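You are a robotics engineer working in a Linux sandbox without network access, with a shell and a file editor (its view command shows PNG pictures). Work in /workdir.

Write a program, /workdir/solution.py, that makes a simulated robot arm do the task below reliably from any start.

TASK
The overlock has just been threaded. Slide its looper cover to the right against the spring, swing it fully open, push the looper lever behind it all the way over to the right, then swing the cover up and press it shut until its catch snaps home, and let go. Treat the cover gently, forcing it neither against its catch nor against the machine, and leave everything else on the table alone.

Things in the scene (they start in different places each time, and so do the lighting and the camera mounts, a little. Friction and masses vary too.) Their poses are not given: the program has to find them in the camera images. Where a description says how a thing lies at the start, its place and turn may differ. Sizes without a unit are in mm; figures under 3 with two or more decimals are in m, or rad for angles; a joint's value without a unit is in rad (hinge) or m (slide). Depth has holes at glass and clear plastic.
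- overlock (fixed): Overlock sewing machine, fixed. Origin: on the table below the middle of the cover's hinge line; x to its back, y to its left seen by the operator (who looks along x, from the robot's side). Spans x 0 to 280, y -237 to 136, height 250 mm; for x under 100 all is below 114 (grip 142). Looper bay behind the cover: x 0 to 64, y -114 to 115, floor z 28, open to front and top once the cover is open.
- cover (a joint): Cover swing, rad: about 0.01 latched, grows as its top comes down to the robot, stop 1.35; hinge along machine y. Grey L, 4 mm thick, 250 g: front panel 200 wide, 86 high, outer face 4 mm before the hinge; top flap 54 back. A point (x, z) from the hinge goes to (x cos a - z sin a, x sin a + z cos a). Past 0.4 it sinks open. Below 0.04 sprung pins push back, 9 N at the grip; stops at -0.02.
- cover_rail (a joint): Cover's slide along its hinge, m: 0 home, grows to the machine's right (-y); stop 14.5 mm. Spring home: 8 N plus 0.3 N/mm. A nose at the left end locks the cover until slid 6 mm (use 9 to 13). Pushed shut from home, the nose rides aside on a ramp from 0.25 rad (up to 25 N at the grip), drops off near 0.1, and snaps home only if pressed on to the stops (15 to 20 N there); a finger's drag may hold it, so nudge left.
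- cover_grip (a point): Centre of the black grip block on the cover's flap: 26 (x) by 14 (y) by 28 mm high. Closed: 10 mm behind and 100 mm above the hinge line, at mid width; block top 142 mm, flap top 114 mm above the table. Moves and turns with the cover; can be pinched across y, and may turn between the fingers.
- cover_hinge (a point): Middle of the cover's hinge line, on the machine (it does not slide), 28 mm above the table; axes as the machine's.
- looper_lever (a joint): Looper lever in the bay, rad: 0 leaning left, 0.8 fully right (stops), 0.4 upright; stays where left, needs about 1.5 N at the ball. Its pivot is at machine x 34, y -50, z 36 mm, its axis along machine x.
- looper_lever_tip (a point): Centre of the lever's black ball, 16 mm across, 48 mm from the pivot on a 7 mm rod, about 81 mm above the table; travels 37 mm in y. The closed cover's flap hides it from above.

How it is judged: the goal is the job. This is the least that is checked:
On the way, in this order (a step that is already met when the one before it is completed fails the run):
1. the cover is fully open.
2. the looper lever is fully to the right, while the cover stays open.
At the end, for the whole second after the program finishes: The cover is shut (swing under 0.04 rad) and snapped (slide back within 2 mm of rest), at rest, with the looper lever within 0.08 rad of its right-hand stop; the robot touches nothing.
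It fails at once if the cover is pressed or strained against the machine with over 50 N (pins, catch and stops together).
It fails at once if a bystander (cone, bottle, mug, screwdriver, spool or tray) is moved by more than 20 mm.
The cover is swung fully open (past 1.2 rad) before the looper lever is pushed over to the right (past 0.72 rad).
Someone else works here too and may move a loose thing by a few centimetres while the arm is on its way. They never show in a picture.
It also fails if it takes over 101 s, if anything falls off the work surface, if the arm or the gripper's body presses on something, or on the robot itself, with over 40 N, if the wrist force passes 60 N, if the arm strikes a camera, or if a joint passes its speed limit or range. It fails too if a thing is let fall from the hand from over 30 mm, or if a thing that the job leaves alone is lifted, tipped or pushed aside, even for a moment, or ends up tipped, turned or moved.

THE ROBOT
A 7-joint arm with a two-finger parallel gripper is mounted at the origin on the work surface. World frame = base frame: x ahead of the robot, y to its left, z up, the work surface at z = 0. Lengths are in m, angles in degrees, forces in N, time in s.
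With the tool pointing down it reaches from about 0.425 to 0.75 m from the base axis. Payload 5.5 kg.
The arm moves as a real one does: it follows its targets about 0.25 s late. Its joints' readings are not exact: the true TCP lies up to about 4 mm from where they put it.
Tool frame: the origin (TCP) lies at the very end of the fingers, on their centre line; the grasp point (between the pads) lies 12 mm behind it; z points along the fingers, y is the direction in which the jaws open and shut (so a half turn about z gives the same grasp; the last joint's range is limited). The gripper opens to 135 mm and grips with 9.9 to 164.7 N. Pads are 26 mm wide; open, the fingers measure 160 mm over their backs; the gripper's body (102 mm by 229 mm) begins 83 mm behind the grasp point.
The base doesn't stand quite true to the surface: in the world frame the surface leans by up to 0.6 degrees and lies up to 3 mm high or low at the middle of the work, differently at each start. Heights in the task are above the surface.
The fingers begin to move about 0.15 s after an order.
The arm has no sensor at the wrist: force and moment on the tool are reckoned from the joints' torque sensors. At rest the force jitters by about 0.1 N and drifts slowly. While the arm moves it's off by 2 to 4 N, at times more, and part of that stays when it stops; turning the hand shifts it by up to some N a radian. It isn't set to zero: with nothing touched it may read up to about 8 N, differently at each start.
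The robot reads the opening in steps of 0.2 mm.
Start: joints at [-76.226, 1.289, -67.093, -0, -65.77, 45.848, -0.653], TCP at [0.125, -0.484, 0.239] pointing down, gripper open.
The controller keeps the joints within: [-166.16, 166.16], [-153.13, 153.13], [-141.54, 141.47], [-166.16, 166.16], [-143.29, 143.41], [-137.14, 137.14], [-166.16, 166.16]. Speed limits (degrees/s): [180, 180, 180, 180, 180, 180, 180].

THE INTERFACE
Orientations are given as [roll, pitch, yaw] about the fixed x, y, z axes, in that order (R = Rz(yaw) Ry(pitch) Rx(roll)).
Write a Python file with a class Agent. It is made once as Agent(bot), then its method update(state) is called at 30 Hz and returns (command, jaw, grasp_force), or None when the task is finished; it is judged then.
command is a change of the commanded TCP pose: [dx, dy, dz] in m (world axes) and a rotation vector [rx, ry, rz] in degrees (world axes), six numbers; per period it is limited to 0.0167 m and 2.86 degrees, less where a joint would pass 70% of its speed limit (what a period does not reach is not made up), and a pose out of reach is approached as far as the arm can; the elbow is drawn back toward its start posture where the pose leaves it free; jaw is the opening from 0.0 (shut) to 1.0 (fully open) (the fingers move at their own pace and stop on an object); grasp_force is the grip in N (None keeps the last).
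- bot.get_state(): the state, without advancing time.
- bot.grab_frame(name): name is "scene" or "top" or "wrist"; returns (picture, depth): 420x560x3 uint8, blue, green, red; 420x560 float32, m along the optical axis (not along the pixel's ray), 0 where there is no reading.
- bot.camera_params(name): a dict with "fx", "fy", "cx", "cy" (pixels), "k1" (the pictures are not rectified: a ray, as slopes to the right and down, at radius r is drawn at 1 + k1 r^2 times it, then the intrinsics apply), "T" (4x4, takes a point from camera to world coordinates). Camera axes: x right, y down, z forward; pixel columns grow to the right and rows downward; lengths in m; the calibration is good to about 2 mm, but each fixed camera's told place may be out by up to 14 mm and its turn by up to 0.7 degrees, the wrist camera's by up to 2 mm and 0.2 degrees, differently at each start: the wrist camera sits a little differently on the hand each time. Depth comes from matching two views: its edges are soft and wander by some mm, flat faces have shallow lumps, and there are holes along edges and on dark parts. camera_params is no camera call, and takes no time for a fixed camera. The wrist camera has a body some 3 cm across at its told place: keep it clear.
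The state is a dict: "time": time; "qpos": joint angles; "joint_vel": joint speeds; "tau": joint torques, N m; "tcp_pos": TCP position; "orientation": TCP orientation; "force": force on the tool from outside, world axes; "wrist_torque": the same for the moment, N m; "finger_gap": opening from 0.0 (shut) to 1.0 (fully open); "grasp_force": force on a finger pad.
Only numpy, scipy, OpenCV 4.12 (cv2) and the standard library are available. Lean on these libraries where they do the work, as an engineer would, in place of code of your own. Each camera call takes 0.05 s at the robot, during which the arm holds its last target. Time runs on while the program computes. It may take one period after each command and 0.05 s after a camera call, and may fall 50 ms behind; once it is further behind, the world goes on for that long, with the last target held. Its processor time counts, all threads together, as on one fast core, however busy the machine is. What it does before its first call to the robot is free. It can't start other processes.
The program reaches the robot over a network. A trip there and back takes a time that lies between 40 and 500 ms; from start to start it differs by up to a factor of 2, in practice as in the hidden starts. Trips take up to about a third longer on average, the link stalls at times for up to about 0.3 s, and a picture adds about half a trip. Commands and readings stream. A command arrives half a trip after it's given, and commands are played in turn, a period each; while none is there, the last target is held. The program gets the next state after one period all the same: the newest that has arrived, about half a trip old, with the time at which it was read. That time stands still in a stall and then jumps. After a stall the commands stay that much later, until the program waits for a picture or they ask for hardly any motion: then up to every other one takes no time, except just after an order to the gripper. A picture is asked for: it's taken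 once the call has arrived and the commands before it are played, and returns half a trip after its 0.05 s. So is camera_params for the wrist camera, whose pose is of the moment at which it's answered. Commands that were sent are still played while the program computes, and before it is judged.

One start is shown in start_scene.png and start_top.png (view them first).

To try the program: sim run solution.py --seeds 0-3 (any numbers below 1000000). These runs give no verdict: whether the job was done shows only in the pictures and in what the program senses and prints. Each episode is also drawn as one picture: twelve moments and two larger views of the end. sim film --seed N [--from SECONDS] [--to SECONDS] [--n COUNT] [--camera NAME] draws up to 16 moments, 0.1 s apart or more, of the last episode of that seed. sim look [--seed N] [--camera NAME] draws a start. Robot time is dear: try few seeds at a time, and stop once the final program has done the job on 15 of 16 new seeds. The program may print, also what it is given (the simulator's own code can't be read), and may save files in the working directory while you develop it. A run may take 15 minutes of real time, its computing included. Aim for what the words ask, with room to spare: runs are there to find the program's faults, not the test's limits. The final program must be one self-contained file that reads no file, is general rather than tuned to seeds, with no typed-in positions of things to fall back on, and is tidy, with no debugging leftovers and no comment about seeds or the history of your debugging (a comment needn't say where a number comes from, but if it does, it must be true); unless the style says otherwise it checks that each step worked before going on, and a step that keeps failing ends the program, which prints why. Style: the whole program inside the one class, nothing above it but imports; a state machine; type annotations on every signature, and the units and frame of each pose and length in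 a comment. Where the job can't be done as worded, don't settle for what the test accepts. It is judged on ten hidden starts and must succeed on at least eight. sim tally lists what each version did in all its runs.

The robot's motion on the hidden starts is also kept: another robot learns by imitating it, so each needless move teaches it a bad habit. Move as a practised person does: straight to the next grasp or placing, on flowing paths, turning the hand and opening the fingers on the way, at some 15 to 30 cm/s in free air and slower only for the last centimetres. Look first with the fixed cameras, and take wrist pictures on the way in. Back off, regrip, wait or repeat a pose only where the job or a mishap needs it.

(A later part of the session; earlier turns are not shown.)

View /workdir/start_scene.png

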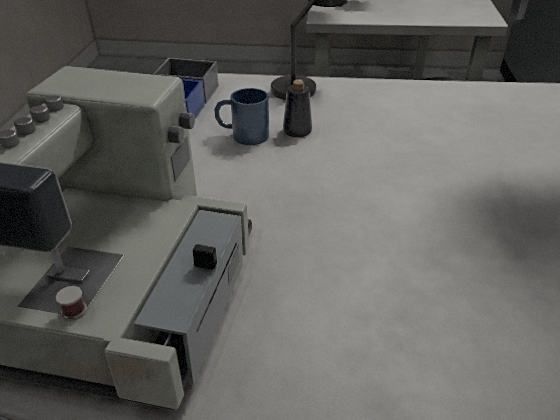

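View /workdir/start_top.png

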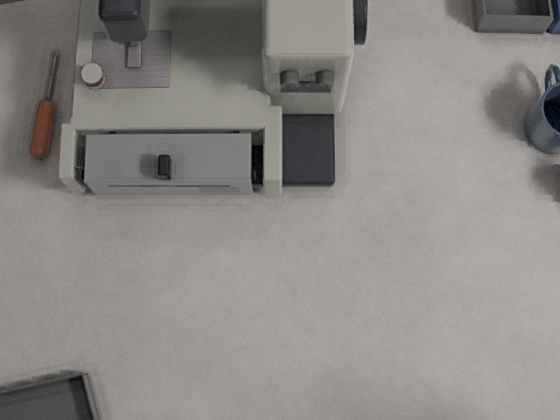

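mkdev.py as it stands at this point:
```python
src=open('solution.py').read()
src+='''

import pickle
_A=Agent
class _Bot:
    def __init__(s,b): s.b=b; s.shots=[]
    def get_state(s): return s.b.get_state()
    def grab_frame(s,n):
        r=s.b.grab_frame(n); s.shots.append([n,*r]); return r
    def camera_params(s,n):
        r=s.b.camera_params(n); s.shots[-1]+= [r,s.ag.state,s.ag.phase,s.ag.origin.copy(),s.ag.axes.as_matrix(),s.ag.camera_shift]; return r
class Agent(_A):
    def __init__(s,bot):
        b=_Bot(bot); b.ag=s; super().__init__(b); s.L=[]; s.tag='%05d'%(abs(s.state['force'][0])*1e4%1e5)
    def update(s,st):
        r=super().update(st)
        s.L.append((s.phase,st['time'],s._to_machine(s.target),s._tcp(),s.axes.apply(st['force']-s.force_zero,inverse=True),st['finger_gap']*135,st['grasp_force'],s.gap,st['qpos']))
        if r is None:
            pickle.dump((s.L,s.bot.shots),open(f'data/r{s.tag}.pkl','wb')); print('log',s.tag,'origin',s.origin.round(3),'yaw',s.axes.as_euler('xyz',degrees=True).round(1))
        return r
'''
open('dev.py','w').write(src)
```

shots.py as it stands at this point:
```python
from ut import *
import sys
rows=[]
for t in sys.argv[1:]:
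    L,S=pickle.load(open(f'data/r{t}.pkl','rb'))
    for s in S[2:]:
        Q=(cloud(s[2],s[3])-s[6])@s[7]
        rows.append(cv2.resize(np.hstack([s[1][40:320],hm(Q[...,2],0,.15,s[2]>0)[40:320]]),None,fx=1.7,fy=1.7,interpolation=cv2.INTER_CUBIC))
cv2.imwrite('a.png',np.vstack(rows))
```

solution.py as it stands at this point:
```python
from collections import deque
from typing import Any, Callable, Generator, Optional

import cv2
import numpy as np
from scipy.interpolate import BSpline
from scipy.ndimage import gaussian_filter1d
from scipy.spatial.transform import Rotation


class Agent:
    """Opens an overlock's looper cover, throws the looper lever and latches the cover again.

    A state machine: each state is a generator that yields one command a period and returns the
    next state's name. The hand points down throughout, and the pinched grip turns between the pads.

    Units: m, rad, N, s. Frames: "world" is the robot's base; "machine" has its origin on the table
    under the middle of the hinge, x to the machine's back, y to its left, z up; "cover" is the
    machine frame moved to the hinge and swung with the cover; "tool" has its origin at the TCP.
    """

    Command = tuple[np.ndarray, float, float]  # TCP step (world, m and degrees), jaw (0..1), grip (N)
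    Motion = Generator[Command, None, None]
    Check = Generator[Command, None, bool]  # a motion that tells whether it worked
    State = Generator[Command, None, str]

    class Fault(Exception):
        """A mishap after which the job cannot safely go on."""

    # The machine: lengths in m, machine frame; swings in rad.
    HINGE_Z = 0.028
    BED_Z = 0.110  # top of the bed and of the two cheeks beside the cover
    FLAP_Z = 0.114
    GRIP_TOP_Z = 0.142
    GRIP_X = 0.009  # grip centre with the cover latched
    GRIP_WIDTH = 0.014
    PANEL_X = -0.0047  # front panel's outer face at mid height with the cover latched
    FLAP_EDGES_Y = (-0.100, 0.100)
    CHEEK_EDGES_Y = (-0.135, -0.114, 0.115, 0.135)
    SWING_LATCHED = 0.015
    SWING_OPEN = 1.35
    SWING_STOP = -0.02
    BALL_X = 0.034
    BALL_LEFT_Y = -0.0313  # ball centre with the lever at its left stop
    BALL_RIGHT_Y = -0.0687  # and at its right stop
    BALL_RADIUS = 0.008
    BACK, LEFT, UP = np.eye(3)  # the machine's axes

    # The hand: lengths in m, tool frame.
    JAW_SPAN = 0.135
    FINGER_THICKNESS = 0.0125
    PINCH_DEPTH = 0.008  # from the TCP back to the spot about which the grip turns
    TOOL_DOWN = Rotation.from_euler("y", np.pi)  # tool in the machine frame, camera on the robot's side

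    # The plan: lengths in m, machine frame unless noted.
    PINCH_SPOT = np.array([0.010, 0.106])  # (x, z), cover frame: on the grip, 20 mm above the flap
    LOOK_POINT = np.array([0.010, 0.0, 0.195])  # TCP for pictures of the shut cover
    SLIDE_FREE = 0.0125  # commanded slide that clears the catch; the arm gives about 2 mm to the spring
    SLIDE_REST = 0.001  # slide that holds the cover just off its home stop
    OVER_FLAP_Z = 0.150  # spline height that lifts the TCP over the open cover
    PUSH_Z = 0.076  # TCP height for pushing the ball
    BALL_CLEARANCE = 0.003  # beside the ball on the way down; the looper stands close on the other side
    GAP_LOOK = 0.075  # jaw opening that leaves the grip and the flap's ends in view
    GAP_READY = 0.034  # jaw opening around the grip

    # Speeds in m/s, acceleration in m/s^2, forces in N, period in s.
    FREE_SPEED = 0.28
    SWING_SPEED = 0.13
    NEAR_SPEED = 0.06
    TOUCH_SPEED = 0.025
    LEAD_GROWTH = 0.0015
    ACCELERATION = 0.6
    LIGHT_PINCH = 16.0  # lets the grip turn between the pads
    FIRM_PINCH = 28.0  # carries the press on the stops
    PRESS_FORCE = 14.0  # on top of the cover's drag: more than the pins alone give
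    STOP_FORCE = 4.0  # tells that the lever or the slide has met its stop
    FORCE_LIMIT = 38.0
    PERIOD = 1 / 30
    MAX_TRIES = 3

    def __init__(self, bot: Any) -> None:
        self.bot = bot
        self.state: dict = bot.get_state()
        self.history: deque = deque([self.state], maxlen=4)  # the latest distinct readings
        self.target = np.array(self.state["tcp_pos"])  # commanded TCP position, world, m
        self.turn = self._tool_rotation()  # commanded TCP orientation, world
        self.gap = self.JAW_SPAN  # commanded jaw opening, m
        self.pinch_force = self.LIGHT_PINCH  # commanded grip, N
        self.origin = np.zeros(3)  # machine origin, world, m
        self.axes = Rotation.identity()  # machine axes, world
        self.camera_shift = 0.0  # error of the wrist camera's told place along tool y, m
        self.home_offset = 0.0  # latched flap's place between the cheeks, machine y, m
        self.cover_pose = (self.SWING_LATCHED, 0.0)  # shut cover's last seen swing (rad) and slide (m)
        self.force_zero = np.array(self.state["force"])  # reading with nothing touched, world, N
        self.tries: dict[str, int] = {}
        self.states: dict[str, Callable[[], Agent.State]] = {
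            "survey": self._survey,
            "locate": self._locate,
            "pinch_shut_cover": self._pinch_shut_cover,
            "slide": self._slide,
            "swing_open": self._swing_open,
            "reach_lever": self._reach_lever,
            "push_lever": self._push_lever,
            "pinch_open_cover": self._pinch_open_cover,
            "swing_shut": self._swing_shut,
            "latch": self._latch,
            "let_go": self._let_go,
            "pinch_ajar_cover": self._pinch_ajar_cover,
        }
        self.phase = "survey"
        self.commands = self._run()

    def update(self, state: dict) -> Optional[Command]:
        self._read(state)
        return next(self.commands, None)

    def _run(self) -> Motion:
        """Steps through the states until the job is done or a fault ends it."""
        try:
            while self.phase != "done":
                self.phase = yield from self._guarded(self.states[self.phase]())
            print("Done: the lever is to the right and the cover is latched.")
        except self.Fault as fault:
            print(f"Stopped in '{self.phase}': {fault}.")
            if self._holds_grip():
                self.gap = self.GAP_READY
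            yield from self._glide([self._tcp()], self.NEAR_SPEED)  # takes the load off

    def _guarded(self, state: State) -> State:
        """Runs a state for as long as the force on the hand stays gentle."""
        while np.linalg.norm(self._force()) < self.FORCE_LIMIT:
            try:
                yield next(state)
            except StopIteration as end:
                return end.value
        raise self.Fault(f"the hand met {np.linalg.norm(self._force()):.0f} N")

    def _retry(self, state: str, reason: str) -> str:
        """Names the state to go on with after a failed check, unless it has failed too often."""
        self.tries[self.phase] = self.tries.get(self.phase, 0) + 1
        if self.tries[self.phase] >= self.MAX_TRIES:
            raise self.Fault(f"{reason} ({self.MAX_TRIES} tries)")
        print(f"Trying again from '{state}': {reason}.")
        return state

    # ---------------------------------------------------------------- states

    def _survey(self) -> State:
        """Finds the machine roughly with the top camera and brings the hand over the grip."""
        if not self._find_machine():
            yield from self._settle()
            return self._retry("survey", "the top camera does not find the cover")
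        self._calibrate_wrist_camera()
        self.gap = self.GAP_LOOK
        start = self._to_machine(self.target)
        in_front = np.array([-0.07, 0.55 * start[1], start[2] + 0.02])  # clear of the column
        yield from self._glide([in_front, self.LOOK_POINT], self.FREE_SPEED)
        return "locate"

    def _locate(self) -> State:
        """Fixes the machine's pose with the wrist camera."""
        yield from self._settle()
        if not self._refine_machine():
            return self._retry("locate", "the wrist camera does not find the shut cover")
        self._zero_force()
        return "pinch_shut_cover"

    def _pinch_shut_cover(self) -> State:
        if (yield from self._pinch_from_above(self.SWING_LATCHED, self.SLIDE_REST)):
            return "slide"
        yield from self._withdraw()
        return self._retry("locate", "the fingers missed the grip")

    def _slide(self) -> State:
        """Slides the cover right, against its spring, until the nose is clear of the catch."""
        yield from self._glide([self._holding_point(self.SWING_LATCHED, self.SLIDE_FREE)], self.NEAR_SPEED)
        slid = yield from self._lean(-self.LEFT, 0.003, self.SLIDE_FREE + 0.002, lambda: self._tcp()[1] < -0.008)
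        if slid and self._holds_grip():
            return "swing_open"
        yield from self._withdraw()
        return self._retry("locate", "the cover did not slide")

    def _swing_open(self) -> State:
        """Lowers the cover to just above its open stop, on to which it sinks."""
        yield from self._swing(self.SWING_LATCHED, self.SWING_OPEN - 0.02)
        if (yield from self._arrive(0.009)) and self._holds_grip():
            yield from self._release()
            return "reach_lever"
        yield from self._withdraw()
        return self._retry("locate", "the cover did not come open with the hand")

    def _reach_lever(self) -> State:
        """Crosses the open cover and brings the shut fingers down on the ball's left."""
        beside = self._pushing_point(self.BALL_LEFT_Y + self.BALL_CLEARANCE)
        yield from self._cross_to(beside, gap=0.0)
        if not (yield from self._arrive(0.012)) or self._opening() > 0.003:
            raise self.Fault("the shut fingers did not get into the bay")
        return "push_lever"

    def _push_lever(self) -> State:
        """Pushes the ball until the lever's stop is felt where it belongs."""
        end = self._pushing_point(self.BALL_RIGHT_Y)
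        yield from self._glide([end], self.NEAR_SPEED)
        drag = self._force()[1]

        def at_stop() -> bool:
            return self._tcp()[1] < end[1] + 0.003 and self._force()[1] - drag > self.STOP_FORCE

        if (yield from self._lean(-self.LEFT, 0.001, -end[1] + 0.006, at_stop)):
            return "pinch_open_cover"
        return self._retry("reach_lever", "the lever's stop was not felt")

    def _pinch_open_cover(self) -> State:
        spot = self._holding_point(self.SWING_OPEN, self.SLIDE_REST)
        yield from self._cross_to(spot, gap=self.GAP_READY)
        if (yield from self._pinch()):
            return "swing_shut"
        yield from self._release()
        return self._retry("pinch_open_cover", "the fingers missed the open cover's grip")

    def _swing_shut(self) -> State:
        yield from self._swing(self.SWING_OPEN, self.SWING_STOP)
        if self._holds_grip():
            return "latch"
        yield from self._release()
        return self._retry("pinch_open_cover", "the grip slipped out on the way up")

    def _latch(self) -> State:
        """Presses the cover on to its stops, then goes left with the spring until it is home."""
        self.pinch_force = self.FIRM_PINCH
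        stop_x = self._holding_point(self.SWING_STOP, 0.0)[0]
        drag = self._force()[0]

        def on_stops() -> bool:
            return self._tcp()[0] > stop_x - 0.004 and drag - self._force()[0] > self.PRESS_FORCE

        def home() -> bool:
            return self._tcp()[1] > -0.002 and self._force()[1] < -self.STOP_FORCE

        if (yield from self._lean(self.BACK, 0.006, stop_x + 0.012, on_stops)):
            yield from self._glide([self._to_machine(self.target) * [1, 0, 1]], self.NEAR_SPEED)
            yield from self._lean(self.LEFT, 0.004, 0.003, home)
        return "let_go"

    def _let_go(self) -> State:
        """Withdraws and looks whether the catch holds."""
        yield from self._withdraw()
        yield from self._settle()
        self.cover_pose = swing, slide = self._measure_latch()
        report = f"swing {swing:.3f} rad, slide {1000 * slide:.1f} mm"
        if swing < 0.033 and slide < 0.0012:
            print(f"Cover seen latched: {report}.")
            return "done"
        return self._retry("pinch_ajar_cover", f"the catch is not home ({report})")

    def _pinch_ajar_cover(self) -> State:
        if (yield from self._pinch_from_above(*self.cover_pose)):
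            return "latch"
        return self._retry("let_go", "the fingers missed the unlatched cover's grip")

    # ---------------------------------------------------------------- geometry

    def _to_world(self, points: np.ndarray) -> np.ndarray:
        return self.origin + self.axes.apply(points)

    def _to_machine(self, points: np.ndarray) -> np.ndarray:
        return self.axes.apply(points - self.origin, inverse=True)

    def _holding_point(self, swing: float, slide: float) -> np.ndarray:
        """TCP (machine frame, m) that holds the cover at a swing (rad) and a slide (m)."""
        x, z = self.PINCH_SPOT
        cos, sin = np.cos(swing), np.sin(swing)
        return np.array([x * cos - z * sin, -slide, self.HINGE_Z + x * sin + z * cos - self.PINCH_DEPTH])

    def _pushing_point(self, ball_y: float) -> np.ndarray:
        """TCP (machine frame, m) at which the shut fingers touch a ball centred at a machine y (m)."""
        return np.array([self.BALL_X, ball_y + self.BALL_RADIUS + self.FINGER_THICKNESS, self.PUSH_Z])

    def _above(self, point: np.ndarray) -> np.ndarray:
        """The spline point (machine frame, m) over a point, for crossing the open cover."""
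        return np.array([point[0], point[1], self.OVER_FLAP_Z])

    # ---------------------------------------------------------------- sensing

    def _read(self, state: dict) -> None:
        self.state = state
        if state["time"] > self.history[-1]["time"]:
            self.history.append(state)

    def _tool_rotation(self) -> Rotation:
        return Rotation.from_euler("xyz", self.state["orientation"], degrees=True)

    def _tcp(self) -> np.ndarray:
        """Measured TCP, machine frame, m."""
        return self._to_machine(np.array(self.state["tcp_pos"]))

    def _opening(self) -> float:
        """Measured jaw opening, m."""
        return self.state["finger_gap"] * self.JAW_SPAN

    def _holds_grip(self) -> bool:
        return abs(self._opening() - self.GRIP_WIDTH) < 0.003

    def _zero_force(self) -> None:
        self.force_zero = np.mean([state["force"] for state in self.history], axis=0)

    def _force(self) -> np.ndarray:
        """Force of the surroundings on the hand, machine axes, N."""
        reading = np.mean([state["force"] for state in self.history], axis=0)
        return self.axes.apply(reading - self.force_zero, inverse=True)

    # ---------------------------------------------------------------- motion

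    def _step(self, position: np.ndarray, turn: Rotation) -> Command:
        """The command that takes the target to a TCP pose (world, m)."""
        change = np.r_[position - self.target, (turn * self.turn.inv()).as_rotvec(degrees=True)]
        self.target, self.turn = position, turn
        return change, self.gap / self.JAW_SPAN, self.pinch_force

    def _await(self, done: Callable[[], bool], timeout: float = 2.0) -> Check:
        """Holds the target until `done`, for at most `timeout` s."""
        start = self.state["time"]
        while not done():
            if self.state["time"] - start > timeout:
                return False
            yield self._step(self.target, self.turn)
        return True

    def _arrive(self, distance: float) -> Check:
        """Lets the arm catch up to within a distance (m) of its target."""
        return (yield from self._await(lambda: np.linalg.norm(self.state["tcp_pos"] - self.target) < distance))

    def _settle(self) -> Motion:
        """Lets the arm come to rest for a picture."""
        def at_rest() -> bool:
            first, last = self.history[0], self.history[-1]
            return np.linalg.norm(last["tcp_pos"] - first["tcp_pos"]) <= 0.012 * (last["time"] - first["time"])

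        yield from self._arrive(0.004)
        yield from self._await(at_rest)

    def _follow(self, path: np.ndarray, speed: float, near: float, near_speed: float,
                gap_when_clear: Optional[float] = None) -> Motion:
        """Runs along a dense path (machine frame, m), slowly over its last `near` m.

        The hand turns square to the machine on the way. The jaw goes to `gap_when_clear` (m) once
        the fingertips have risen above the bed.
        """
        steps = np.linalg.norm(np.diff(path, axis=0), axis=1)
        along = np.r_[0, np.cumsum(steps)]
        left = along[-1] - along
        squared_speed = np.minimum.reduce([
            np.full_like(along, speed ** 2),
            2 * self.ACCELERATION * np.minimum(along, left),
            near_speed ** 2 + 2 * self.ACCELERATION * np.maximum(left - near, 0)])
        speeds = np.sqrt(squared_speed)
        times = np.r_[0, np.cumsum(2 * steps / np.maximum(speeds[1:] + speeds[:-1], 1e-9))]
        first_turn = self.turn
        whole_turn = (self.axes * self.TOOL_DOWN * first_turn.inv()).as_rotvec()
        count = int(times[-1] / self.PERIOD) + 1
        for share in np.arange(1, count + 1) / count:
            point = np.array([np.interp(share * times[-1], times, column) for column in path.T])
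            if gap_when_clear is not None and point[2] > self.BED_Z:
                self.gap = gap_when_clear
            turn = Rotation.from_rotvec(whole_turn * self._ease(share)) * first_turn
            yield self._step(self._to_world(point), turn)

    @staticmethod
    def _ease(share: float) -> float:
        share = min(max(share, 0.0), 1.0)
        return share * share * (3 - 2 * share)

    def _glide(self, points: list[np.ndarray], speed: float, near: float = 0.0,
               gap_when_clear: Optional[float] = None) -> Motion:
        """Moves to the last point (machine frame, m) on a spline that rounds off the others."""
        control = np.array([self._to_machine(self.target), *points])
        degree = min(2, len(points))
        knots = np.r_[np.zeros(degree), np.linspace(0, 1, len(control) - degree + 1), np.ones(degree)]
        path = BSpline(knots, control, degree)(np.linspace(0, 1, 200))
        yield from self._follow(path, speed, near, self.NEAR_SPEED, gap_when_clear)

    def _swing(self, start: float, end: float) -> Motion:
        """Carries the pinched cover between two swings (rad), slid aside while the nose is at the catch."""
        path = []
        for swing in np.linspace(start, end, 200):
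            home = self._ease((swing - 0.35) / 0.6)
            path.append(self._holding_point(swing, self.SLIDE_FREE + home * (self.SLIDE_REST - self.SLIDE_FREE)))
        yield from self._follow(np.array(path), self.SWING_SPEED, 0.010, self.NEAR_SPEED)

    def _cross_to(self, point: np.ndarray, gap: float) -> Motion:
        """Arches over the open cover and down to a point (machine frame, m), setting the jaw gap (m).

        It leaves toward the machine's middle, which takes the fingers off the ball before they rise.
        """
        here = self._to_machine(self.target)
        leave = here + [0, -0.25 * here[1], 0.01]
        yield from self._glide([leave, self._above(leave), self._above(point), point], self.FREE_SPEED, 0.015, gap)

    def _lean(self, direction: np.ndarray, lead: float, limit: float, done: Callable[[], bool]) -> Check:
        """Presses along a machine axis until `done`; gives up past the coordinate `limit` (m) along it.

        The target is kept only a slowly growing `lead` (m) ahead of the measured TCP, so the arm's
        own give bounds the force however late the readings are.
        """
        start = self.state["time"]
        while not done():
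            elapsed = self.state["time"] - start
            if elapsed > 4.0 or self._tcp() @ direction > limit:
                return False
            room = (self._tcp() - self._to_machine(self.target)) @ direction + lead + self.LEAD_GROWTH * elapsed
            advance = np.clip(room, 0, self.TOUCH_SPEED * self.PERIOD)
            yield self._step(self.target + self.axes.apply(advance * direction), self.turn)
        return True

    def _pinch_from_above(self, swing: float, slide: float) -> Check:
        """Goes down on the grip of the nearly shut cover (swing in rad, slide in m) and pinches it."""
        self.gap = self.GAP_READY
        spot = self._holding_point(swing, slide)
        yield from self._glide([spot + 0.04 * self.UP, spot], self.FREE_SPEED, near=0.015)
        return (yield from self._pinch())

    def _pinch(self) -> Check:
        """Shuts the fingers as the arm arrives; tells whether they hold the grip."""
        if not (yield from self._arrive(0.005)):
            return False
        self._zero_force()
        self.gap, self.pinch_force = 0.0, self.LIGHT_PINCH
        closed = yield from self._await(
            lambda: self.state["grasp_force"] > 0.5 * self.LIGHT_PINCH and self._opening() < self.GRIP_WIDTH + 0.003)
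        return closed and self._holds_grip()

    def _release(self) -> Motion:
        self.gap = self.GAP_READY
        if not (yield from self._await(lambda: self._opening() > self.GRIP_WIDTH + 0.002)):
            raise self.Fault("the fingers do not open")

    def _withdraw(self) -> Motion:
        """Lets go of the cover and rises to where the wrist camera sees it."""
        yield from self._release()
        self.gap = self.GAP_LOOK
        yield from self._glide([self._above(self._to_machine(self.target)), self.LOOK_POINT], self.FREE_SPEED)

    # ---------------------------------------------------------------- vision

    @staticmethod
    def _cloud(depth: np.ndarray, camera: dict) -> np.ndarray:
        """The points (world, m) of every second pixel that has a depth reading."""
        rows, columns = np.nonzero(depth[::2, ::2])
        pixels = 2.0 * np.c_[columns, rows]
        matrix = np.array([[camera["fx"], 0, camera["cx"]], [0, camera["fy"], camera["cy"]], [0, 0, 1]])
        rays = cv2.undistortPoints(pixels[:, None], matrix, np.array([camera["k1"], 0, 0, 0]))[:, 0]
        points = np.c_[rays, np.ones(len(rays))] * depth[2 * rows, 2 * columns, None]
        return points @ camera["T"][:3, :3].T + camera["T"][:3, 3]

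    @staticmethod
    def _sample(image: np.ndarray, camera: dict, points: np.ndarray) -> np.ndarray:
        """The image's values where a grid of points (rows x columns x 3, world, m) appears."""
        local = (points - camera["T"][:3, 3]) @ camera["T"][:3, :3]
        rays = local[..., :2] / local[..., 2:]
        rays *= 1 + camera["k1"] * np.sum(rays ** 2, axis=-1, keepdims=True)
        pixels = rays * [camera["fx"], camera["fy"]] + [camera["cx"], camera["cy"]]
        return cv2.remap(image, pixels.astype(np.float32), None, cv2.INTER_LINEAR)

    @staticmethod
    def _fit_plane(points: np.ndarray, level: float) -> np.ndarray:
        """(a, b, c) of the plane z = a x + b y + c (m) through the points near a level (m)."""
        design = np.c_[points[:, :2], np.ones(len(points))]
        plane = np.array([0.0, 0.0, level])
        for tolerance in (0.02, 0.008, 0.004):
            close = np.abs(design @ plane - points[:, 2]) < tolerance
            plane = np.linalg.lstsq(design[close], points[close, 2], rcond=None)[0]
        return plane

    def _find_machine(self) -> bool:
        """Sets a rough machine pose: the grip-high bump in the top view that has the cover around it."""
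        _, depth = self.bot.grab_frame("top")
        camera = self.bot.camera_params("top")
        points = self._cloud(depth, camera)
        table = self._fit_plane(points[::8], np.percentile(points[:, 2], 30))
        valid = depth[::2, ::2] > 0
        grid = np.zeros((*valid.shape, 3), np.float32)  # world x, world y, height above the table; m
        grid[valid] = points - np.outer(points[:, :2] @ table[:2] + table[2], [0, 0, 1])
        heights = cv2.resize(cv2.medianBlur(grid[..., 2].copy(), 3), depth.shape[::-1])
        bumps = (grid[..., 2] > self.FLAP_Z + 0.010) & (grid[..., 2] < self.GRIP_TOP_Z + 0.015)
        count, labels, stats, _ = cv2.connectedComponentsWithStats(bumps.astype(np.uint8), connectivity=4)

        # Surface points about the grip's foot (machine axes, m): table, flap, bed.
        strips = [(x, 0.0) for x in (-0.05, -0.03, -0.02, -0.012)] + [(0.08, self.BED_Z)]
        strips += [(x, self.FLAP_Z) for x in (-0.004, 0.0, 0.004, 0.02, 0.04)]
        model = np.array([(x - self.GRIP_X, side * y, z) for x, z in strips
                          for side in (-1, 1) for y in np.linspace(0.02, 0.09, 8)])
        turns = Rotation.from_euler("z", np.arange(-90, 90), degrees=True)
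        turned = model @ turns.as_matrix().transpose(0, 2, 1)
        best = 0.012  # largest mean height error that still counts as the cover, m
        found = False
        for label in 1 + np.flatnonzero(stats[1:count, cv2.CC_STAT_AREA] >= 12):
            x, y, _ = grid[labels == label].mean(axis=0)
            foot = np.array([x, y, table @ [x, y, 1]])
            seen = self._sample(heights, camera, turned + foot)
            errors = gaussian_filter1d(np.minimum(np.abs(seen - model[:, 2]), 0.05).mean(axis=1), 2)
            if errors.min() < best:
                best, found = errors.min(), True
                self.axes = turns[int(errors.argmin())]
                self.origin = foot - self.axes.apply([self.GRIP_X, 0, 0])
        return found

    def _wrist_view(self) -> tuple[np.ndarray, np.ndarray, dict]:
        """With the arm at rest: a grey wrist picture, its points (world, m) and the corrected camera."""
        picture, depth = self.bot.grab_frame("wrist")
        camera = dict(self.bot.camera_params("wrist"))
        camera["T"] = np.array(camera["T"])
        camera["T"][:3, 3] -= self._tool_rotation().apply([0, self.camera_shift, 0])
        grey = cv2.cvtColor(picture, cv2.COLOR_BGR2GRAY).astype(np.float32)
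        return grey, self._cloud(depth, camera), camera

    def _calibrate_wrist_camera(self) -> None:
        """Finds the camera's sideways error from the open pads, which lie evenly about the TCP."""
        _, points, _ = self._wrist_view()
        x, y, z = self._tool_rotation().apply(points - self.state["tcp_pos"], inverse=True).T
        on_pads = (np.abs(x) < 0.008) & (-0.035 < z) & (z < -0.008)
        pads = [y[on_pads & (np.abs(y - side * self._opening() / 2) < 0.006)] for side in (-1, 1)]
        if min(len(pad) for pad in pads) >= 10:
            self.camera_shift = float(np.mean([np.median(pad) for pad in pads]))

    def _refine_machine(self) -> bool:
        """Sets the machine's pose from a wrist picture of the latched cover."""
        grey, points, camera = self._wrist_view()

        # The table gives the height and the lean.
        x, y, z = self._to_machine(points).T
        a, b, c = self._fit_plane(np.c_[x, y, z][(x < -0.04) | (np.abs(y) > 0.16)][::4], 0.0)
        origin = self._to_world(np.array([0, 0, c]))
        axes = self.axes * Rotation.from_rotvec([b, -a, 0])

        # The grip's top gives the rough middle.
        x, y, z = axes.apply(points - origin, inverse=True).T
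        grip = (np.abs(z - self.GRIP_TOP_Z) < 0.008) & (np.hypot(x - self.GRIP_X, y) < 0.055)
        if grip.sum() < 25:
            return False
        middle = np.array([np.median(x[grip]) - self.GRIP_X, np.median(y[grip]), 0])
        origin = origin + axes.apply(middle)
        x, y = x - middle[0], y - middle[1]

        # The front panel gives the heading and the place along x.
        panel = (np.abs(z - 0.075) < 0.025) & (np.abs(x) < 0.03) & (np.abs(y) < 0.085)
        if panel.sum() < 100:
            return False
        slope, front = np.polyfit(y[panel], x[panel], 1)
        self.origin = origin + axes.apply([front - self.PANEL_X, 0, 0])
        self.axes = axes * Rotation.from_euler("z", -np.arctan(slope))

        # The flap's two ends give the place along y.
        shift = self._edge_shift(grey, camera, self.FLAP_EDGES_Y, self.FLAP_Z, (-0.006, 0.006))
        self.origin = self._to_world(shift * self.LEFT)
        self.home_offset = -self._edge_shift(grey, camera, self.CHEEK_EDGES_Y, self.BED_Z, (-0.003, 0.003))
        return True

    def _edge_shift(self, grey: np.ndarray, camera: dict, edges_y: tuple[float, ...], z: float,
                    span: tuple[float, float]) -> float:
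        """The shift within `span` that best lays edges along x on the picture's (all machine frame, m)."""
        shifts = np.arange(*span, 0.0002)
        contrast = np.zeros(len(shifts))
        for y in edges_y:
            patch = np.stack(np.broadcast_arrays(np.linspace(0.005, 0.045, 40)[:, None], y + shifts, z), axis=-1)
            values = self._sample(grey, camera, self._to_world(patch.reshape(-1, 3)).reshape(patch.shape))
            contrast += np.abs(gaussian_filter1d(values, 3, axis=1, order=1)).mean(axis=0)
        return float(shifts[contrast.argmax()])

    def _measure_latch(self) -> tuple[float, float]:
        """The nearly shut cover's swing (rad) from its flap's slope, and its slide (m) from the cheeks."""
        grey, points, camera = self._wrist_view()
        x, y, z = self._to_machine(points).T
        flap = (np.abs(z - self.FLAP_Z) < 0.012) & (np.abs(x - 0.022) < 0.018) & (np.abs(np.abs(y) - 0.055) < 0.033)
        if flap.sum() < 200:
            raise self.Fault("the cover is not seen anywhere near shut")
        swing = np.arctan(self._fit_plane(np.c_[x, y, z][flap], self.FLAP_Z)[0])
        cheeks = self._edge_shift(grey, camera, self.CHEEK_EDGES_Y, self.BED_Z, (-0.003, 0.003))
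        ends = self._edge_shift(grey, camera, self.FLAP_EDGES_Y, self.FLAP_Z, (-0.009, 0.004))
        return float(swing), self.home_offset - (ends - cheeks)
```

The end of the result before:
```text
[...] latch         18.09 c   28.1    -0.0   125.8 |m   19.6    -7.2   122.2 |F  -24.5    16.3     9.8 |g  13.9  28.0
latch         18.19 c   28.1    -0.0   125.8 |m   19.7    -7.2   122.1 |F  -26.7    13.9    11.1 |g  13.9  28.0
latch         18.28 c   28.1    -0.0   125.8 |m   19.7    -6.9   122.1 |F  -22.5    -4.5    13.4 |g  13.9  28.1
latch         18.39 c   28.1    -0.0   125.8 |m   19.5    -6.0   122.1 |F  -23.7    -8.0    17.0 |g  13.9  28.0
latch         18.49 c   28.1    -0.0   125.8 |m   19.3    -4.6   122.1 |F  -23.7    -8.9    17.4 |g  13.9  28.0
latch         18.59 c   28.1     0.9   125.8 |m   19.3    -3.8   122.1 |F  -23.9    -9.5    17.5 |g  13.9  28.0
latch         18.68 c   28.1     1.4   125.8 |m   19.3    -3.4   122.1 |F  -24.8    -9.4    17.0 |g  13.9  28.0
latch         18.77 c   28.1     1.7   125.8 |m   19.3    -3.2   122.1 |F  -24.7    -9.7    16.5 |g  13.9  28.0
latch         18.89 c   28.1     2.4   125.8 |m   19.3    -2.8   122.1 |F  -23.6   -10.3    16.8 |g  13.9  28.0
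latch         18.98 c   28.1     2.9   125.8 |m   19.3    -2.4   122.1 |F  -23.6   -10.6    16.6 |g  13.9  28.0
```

```bash
cd /workdir; cat > edit2.py <<'E'
s=open('solution.py').read()
def cut(a,b,new):
    global s
    i=s.index(a); j=s.index(b,i) if b else len(s); s=s[:i]+new+s[j:]
def rep(a,b):
    global s
    assert s.count(a)==1,a; s=s.replace(a,b)
cut("    SLIDE_FREE =","    SLIDE_REST",'''    SLIDE_OPENING = 0.012  # commanded slides that clear the catch: the arm gives 2 to 5 mm to the spring
    SLIDE_SHUTTING = 0.0145
''')
rep("    OVER_FLAP_Z =","    ARC_WIDENING = 0.0025  # keeps the lagging hand from bearing on the hinge while opening\n    GRIP_CREEP = 0.004  # how far at least the grip falls behind in the pads on the way up\n    OVER_FLAP_Z =")
rep("    GAP_READY = 0.034  # jaw opening around the grip\n","    GAP_READY = 0.032  # jaw opening around the grip\n    GAP_SLIDE = 0.024  # jaw opening while one pad slides the cover\n")
rep("    LIGHT_PINCH = 16.0  # lets the grip turn between the pads\n","    LIGHT_PINCH = 12.0  # lowers the cover, the grip turning between the pads\n    LIFT_PINCH = 19.0  # raises it\n")
rep("PRESS_FORCE = 14.0","PRESS_FORCE = 13.0")
rep("STOP_FORCE = 4.0","STOP_FORCE = 3.5")
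rep('''"pinch_shut_cover": self._pinch_shut_cover''','''"reach_grip": self._reach_grip''')
rep('''return "pinch_shut_cover"''','''return "reach_grip"''')
cut("    def _pinch_shut_cover","    def _swing_open",'''    def _reach_grip(self) -> State:
        """Lowers the fingers on either side of the grip."""
        if (yield from self._straddle_grip(self.SWING_LATCHED, self.SLIDE_REST, self.GAP_SLIDE)):
            return "slide"
        yield from self._withdraw()
        return self._retry("locate", "the fingers did not get down beside the grip")

    def _slide(self) -> State:
        """Pushes the cover right with one pad and pinches the grip once the nose is nearly clear."""
        yield from self._glide([self._holding_point(self.SWING_LATCHED, self.SLIDE_OPENING)], self.NEAR_SPEED)
        yield from self._arrive(0.008)
        if (yield from self._pinch(self.LIGHT_PINCH)):
            if (yield from self._lean(-self.LEFT, 0.004, 0.014, lambda: self._tcp()[1] < -0.0085)):
                return "swing_open"
        yield from self._withdraw()
        return self._retry("locate", "the cover did not slide")

''')
rep("self._swing(self.SWING_LATCHED, self.SWING_OPEN - 0.02)","self._swing(self.SWING_LATCHED, self.SWING_OPEN - 0.02, self.SLIDE_OPENING, self.ARC_WIDENING)")
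rep("self._lean(-self.LEFT, 0.001, -end","self._lean(-self.LEFT, 0.0, -end")
rep('''        if (yield from self._pinch()):
            return "swing_shut"
''','''        if (yield from self._arrive(0.006)):
            self._zero_force()
            if (yield from self._pinch(self.LIFT_PINCH)):
                return "swing_shut"
''')
rep("        yield from self._swing(self.SWING_OPEN, self.SWING_STOP)\n","        end = self.SWING_STOP - self.GRIP_CREEP / self.PINCH_SPOT[1]\n        yield from self._swing(self.SWING_OPEN, end, self.SLIDE_SHUTTING, 0.0)\n")
cut("        if (yield from self._lean(self.BACK","        return \"let_go\"",'''        if (yield from self._lean(self.BACK, 0.006, stop_x + 0.014, on_stops)):
            x, _, z = self._to_machine(self.target)
            yield from self._glide([np.array([x - 0.003, 0.001, z])], self.NEAR_SPEED)  # easing the press
            yield from self._lean(self.LEFT, 0.004, 0.002, home)
''')
rep('''        if (yield from self._pinch_from_above(*self.cover_pose)):
            return "latch"
''','''        if (yield from self._straddle_grip(*self.cover_pose, self.GAP_READY)):
            if (yield from self._pinch(self.FIRM_PINCH)):
                return "latch"
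''')
rep('''    def _holding_point(self, swing: float, slide: float) -> np.ndarray:
        """TCP (machine frame, m) that holds the cover at a swing (rad) and a slide (m)."""
        x, z = self.PINCH_SPOT
''','''    def _holding_point(self, swing: float, slide: float, outward: float = 0.0) -> np.ndarray:
        """TCP (machine frame, m) that holds the cover at a swing (rad) and slide (m), `outward` m further out."""
        x, z = self.PINCH_SPOT + [0, outward]
''')
cut("    def _swing(self","    def _cross_to",'''    def _swing(self, start: float, end: float, slide: float, widening: float) -> Motion:
        """Carries the pinched cover between two swings (rad) on an arc that widens by `widening` m.

        It is held `slide` m to the right while the nose is near the catch, and at home further out.
        """
        path = []
        for swing in np.linspace(start, end, 200):
            home = self._ease((swing - 0.4) / 0.6)
            path.append(self._holding_point(swing, slide + home * (self.SLIDE_REST - slide),
                                            widening * self._ease(swing / 0.5)))
        yield from self._follow(np.array(path), self.SWING_SPEED, 0.010, self.NEAR_SPEED)

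''')
cut("        leave = here +","    def _lean",'''        leave = here - 0.25 * here[1] * self.LEFT
        beyond = point + 0.07 * (point[0] - here[0]) * self.BACK  # so that the lagging hand comes down straight
        yield from self._glide([leave, self._above(leave), self._above(beyond), point], self.FREE_SPEED, 0.015, gap)

''')
cut("    def _pinch_from_above","    def _release",'''    def _straddle_grip(self, swing: float, slide: float, gap: float) -> Check:
        """Goes down round the grip of the nearly shut cover (swing in rad; slide and jaw gap in m)."""
        self.gap = gap
        spot = self._holding_point(swing, slide)
        yield from self._glide([spot + 0.045 * self.UP, spot + 0.025 * self.UP, spot], self.FREE_SPEED, near=0.015)
        return (yield from self._arrive(0.007))

    def _pinch(self, force: float) -> Check:
        """Shuts the fingers with a force (N); tells whether they hold the grip."""
        self.gap, self.pinch_force = 0.0, force
        closed = yield from self._await(
            lambda: self.state["grasp_force"] > 0.5 * force and self._opening() < self.GRIP_WIDTH + 0.003)
        return closed and self._holds_grip()

''')
rep('''        """Lets go of the cover and rises to where the wrist camera sees it."""
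''','''        """Stops pressing, lets go of the cover and rises to where the wrist camera sees it."""
        yield from self._glide([self._tcp()], self.FREE_SPEED)
''')
open('solution.py','w').write(s)
E
python3 edit2.py; python3 mkdev.py
cat > summ.py <<'E'
import pickle,sys,numpy as np
for t in sys.argv[1:]:
    L,S=pickle.load(open(f'data/r{t}.pkl','rb')); print('==',t,'stall',max(np.diff([r[1] for r in L if r[0] not in('survey','locate','reach_grip','let_go','done')])).round(2))
    ph=[];[ph.append([r]) if not ph or ph[-1][0][0]!=r[0] else ph[-1].append(r) for r in L]
    for p in ph[2:-1]:
        F=np.array([r[4] for r in p]);k=abs(F).argmax(0)
        print(f'  {p[0][0]:17}{p[0][1]:5.1f} Fpk',F[k,[0,1,2]].round(0),'|F|',np.linalg.norm(F,axis=1).max().round(0),'end',(p[-1][3]*1e3).round(1),'ymin',round(min(r[3][1] for r in p)*1e3,1))
E
sim run dev.py --seeds 1-3 | tee out.txt; python3 summ.py $(grep -oP 'log \K\d+' out.txt)
```

```text
seed 1: ran (22.24 s)
  peaks (forces smoothed over 0.04 s; joint_speed as a share of its limit): {'wrist_N': 28.41, 'joint_speed': 0.24}
  printed:
    Cover seen latched: swing 0.014 rad, slide -0.2 mm.
    Done: the lever is to the right and the cover is latched.
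    log 01178 origin [0.607 0.094 0.003] yaw [ -0.2   0.4 -10.8]
seed 2: ran (21.11 s)
  peaks (forces smoothed over 0.04 s; joint_speed as a share of its limit): {'wrist_N': 41.9, 'joint_speed': 0.24}
  printed:
    Stopped in 'let_go': the hand met 38 N.
    log 01776 origin [0.568 0.03  0.002] yaw [ 0.5 -0.1 -1.3]
seed 3: ran (21.4 s)
  peaks (forces smoothed over 0.04 s; joint_speed as a share of its limit): {'wrist_N': 41.47, 'joint_speed': 0.22}
  printed:
    Stopped in 'latch': the hand met 39 N.
    log 17107 origin [ 0.512 -0.002 -0.001] yaw [-0.1 -0.6 16.7]
seed 1 drawn, picture: /workdir/pics/film_15_1.png
seed 2 drawn, picture: /workdir/pics/film_15_2.png
seed 3 drawn, picture: /workdir/pics/film_15_3.png
3 run
== 01178 stall 0.1
  reach_grip         4.4 Fpk [-1.  2.  2.] |F| 3.0 end [  8.3  -1.1 134.3] ymin -1.1
  slide              5.8 Fpk [-6. 14. 11.] |F| 18.0 end [  9.2  -9.4 123. ] ymin -9.4
  swing_open         6.5 Fpk [ 6. 16.  8.] |F| 18.0 end [-98.7  -3.3  53.5] ymin -13.3
  reach_lever        8.5 Fpk [ 6.  8. -4.] |F| 10.0 end [34.2 -6.7 90.5] ymin -6.7
  push_lever        10.3 Fpk [3. 8. 5.] |F| 9.0 end [ 34.  -49.1  76.4] ymin -49.1
  pinch_open_cover  12.1 Fpk [ 4. 12. -7.] |F| 13.0 end [-100.7   -1.8   53.9] ymin -49.3
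  swing_shut        14.5 Fpk [-10.  12.  -6.] |F| 13.0 end [-16.9  -9.6 122.4] ymin -9.6
  latch             16.0 Fpk [-24.  13.  14.] |F| 29.0 end [ 18.5  -0.9 122.7] ymin -10.0
  let_go            18.7 Fpk [-18. -16.  24.] |F| 30.0 end [ 10.4  -0.2 194. ] ymin -0.8
== 01776 stall 0.15
  reach_grip         4.2 Fpk [3. 2. 2.] |F| 3.0 end [  8.6  -1.3 134.6] ymin -1.5
  slide              5.8 Fpk [-7. 14.  4.] |F| 16.0 end [  7.6  -8.5 126.8] ymin -8.5
  swing_open         6.6 Fpk [-7. 15.  7.] |F| 16.0 end [-100.9   -2.    57.3] ymin -10.5
  reach_lever        8.6 Fpk [-3.  2. -3.] |F| 4.0 end [34.6 -7.1 89. ] ymin -7.1
  push_lever        10.4 Fpk [ 4.  8. -4.] |F| 9.0 end [ 34.  -49.5  75.8] ymin -49.5
  pinch_open_cover  12.2 Fpk [ 8. 14. -4.] |F| 15.0 end [-101.    -1.7   54.1] ymin -49.8
  swing_shut        14.7 Fpk [-14.  11.  12.] |F| 20.0 end [-15.9  -8.9 120.8] ymin -8.9
  latch             16.1 Fpk [-25. -18.  20.] |F| 32.0 end [ 18.4  -2.2 120.5] ymin -9.1
== 17107 stall 0.23
  reach_grip         3.7 Fpk [2. 2. 3.] |F| 3.0 end [  8.   -2.4 134.3] ymin -9.1
  slide              5.1 Fpk [-5. 15. 15.] |F| 21.0 end [  8.1  -8.5 127.4] ymin -8.5
  swing_open         6.7 Fpk [11. 16. 15.] |F| 21.0 end [-99.8  -0.4  57.2] ymin -10.0
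  reach_lever        8.7 Fpk [3. 2. 3.] |F| 4.0 end [34.  -9.2 87.9] ymin -10.4
  push_lever        10.4 Fpk [3. 8. 7.] |F| 11.0 end [ 33.7 -49.5  76.5] ymin -49.5
  pinch_open_cover  12.1 Fpk [ 5. 13. -6.] |F| 14.0 end [-100.9   -1.3   54.5] ymin -49.8
  swing_shut        14.5 Fpk [-13.  12.  17.] |F| 24.0 end [-39.  -13.6 116. ] ymin -13.6
```

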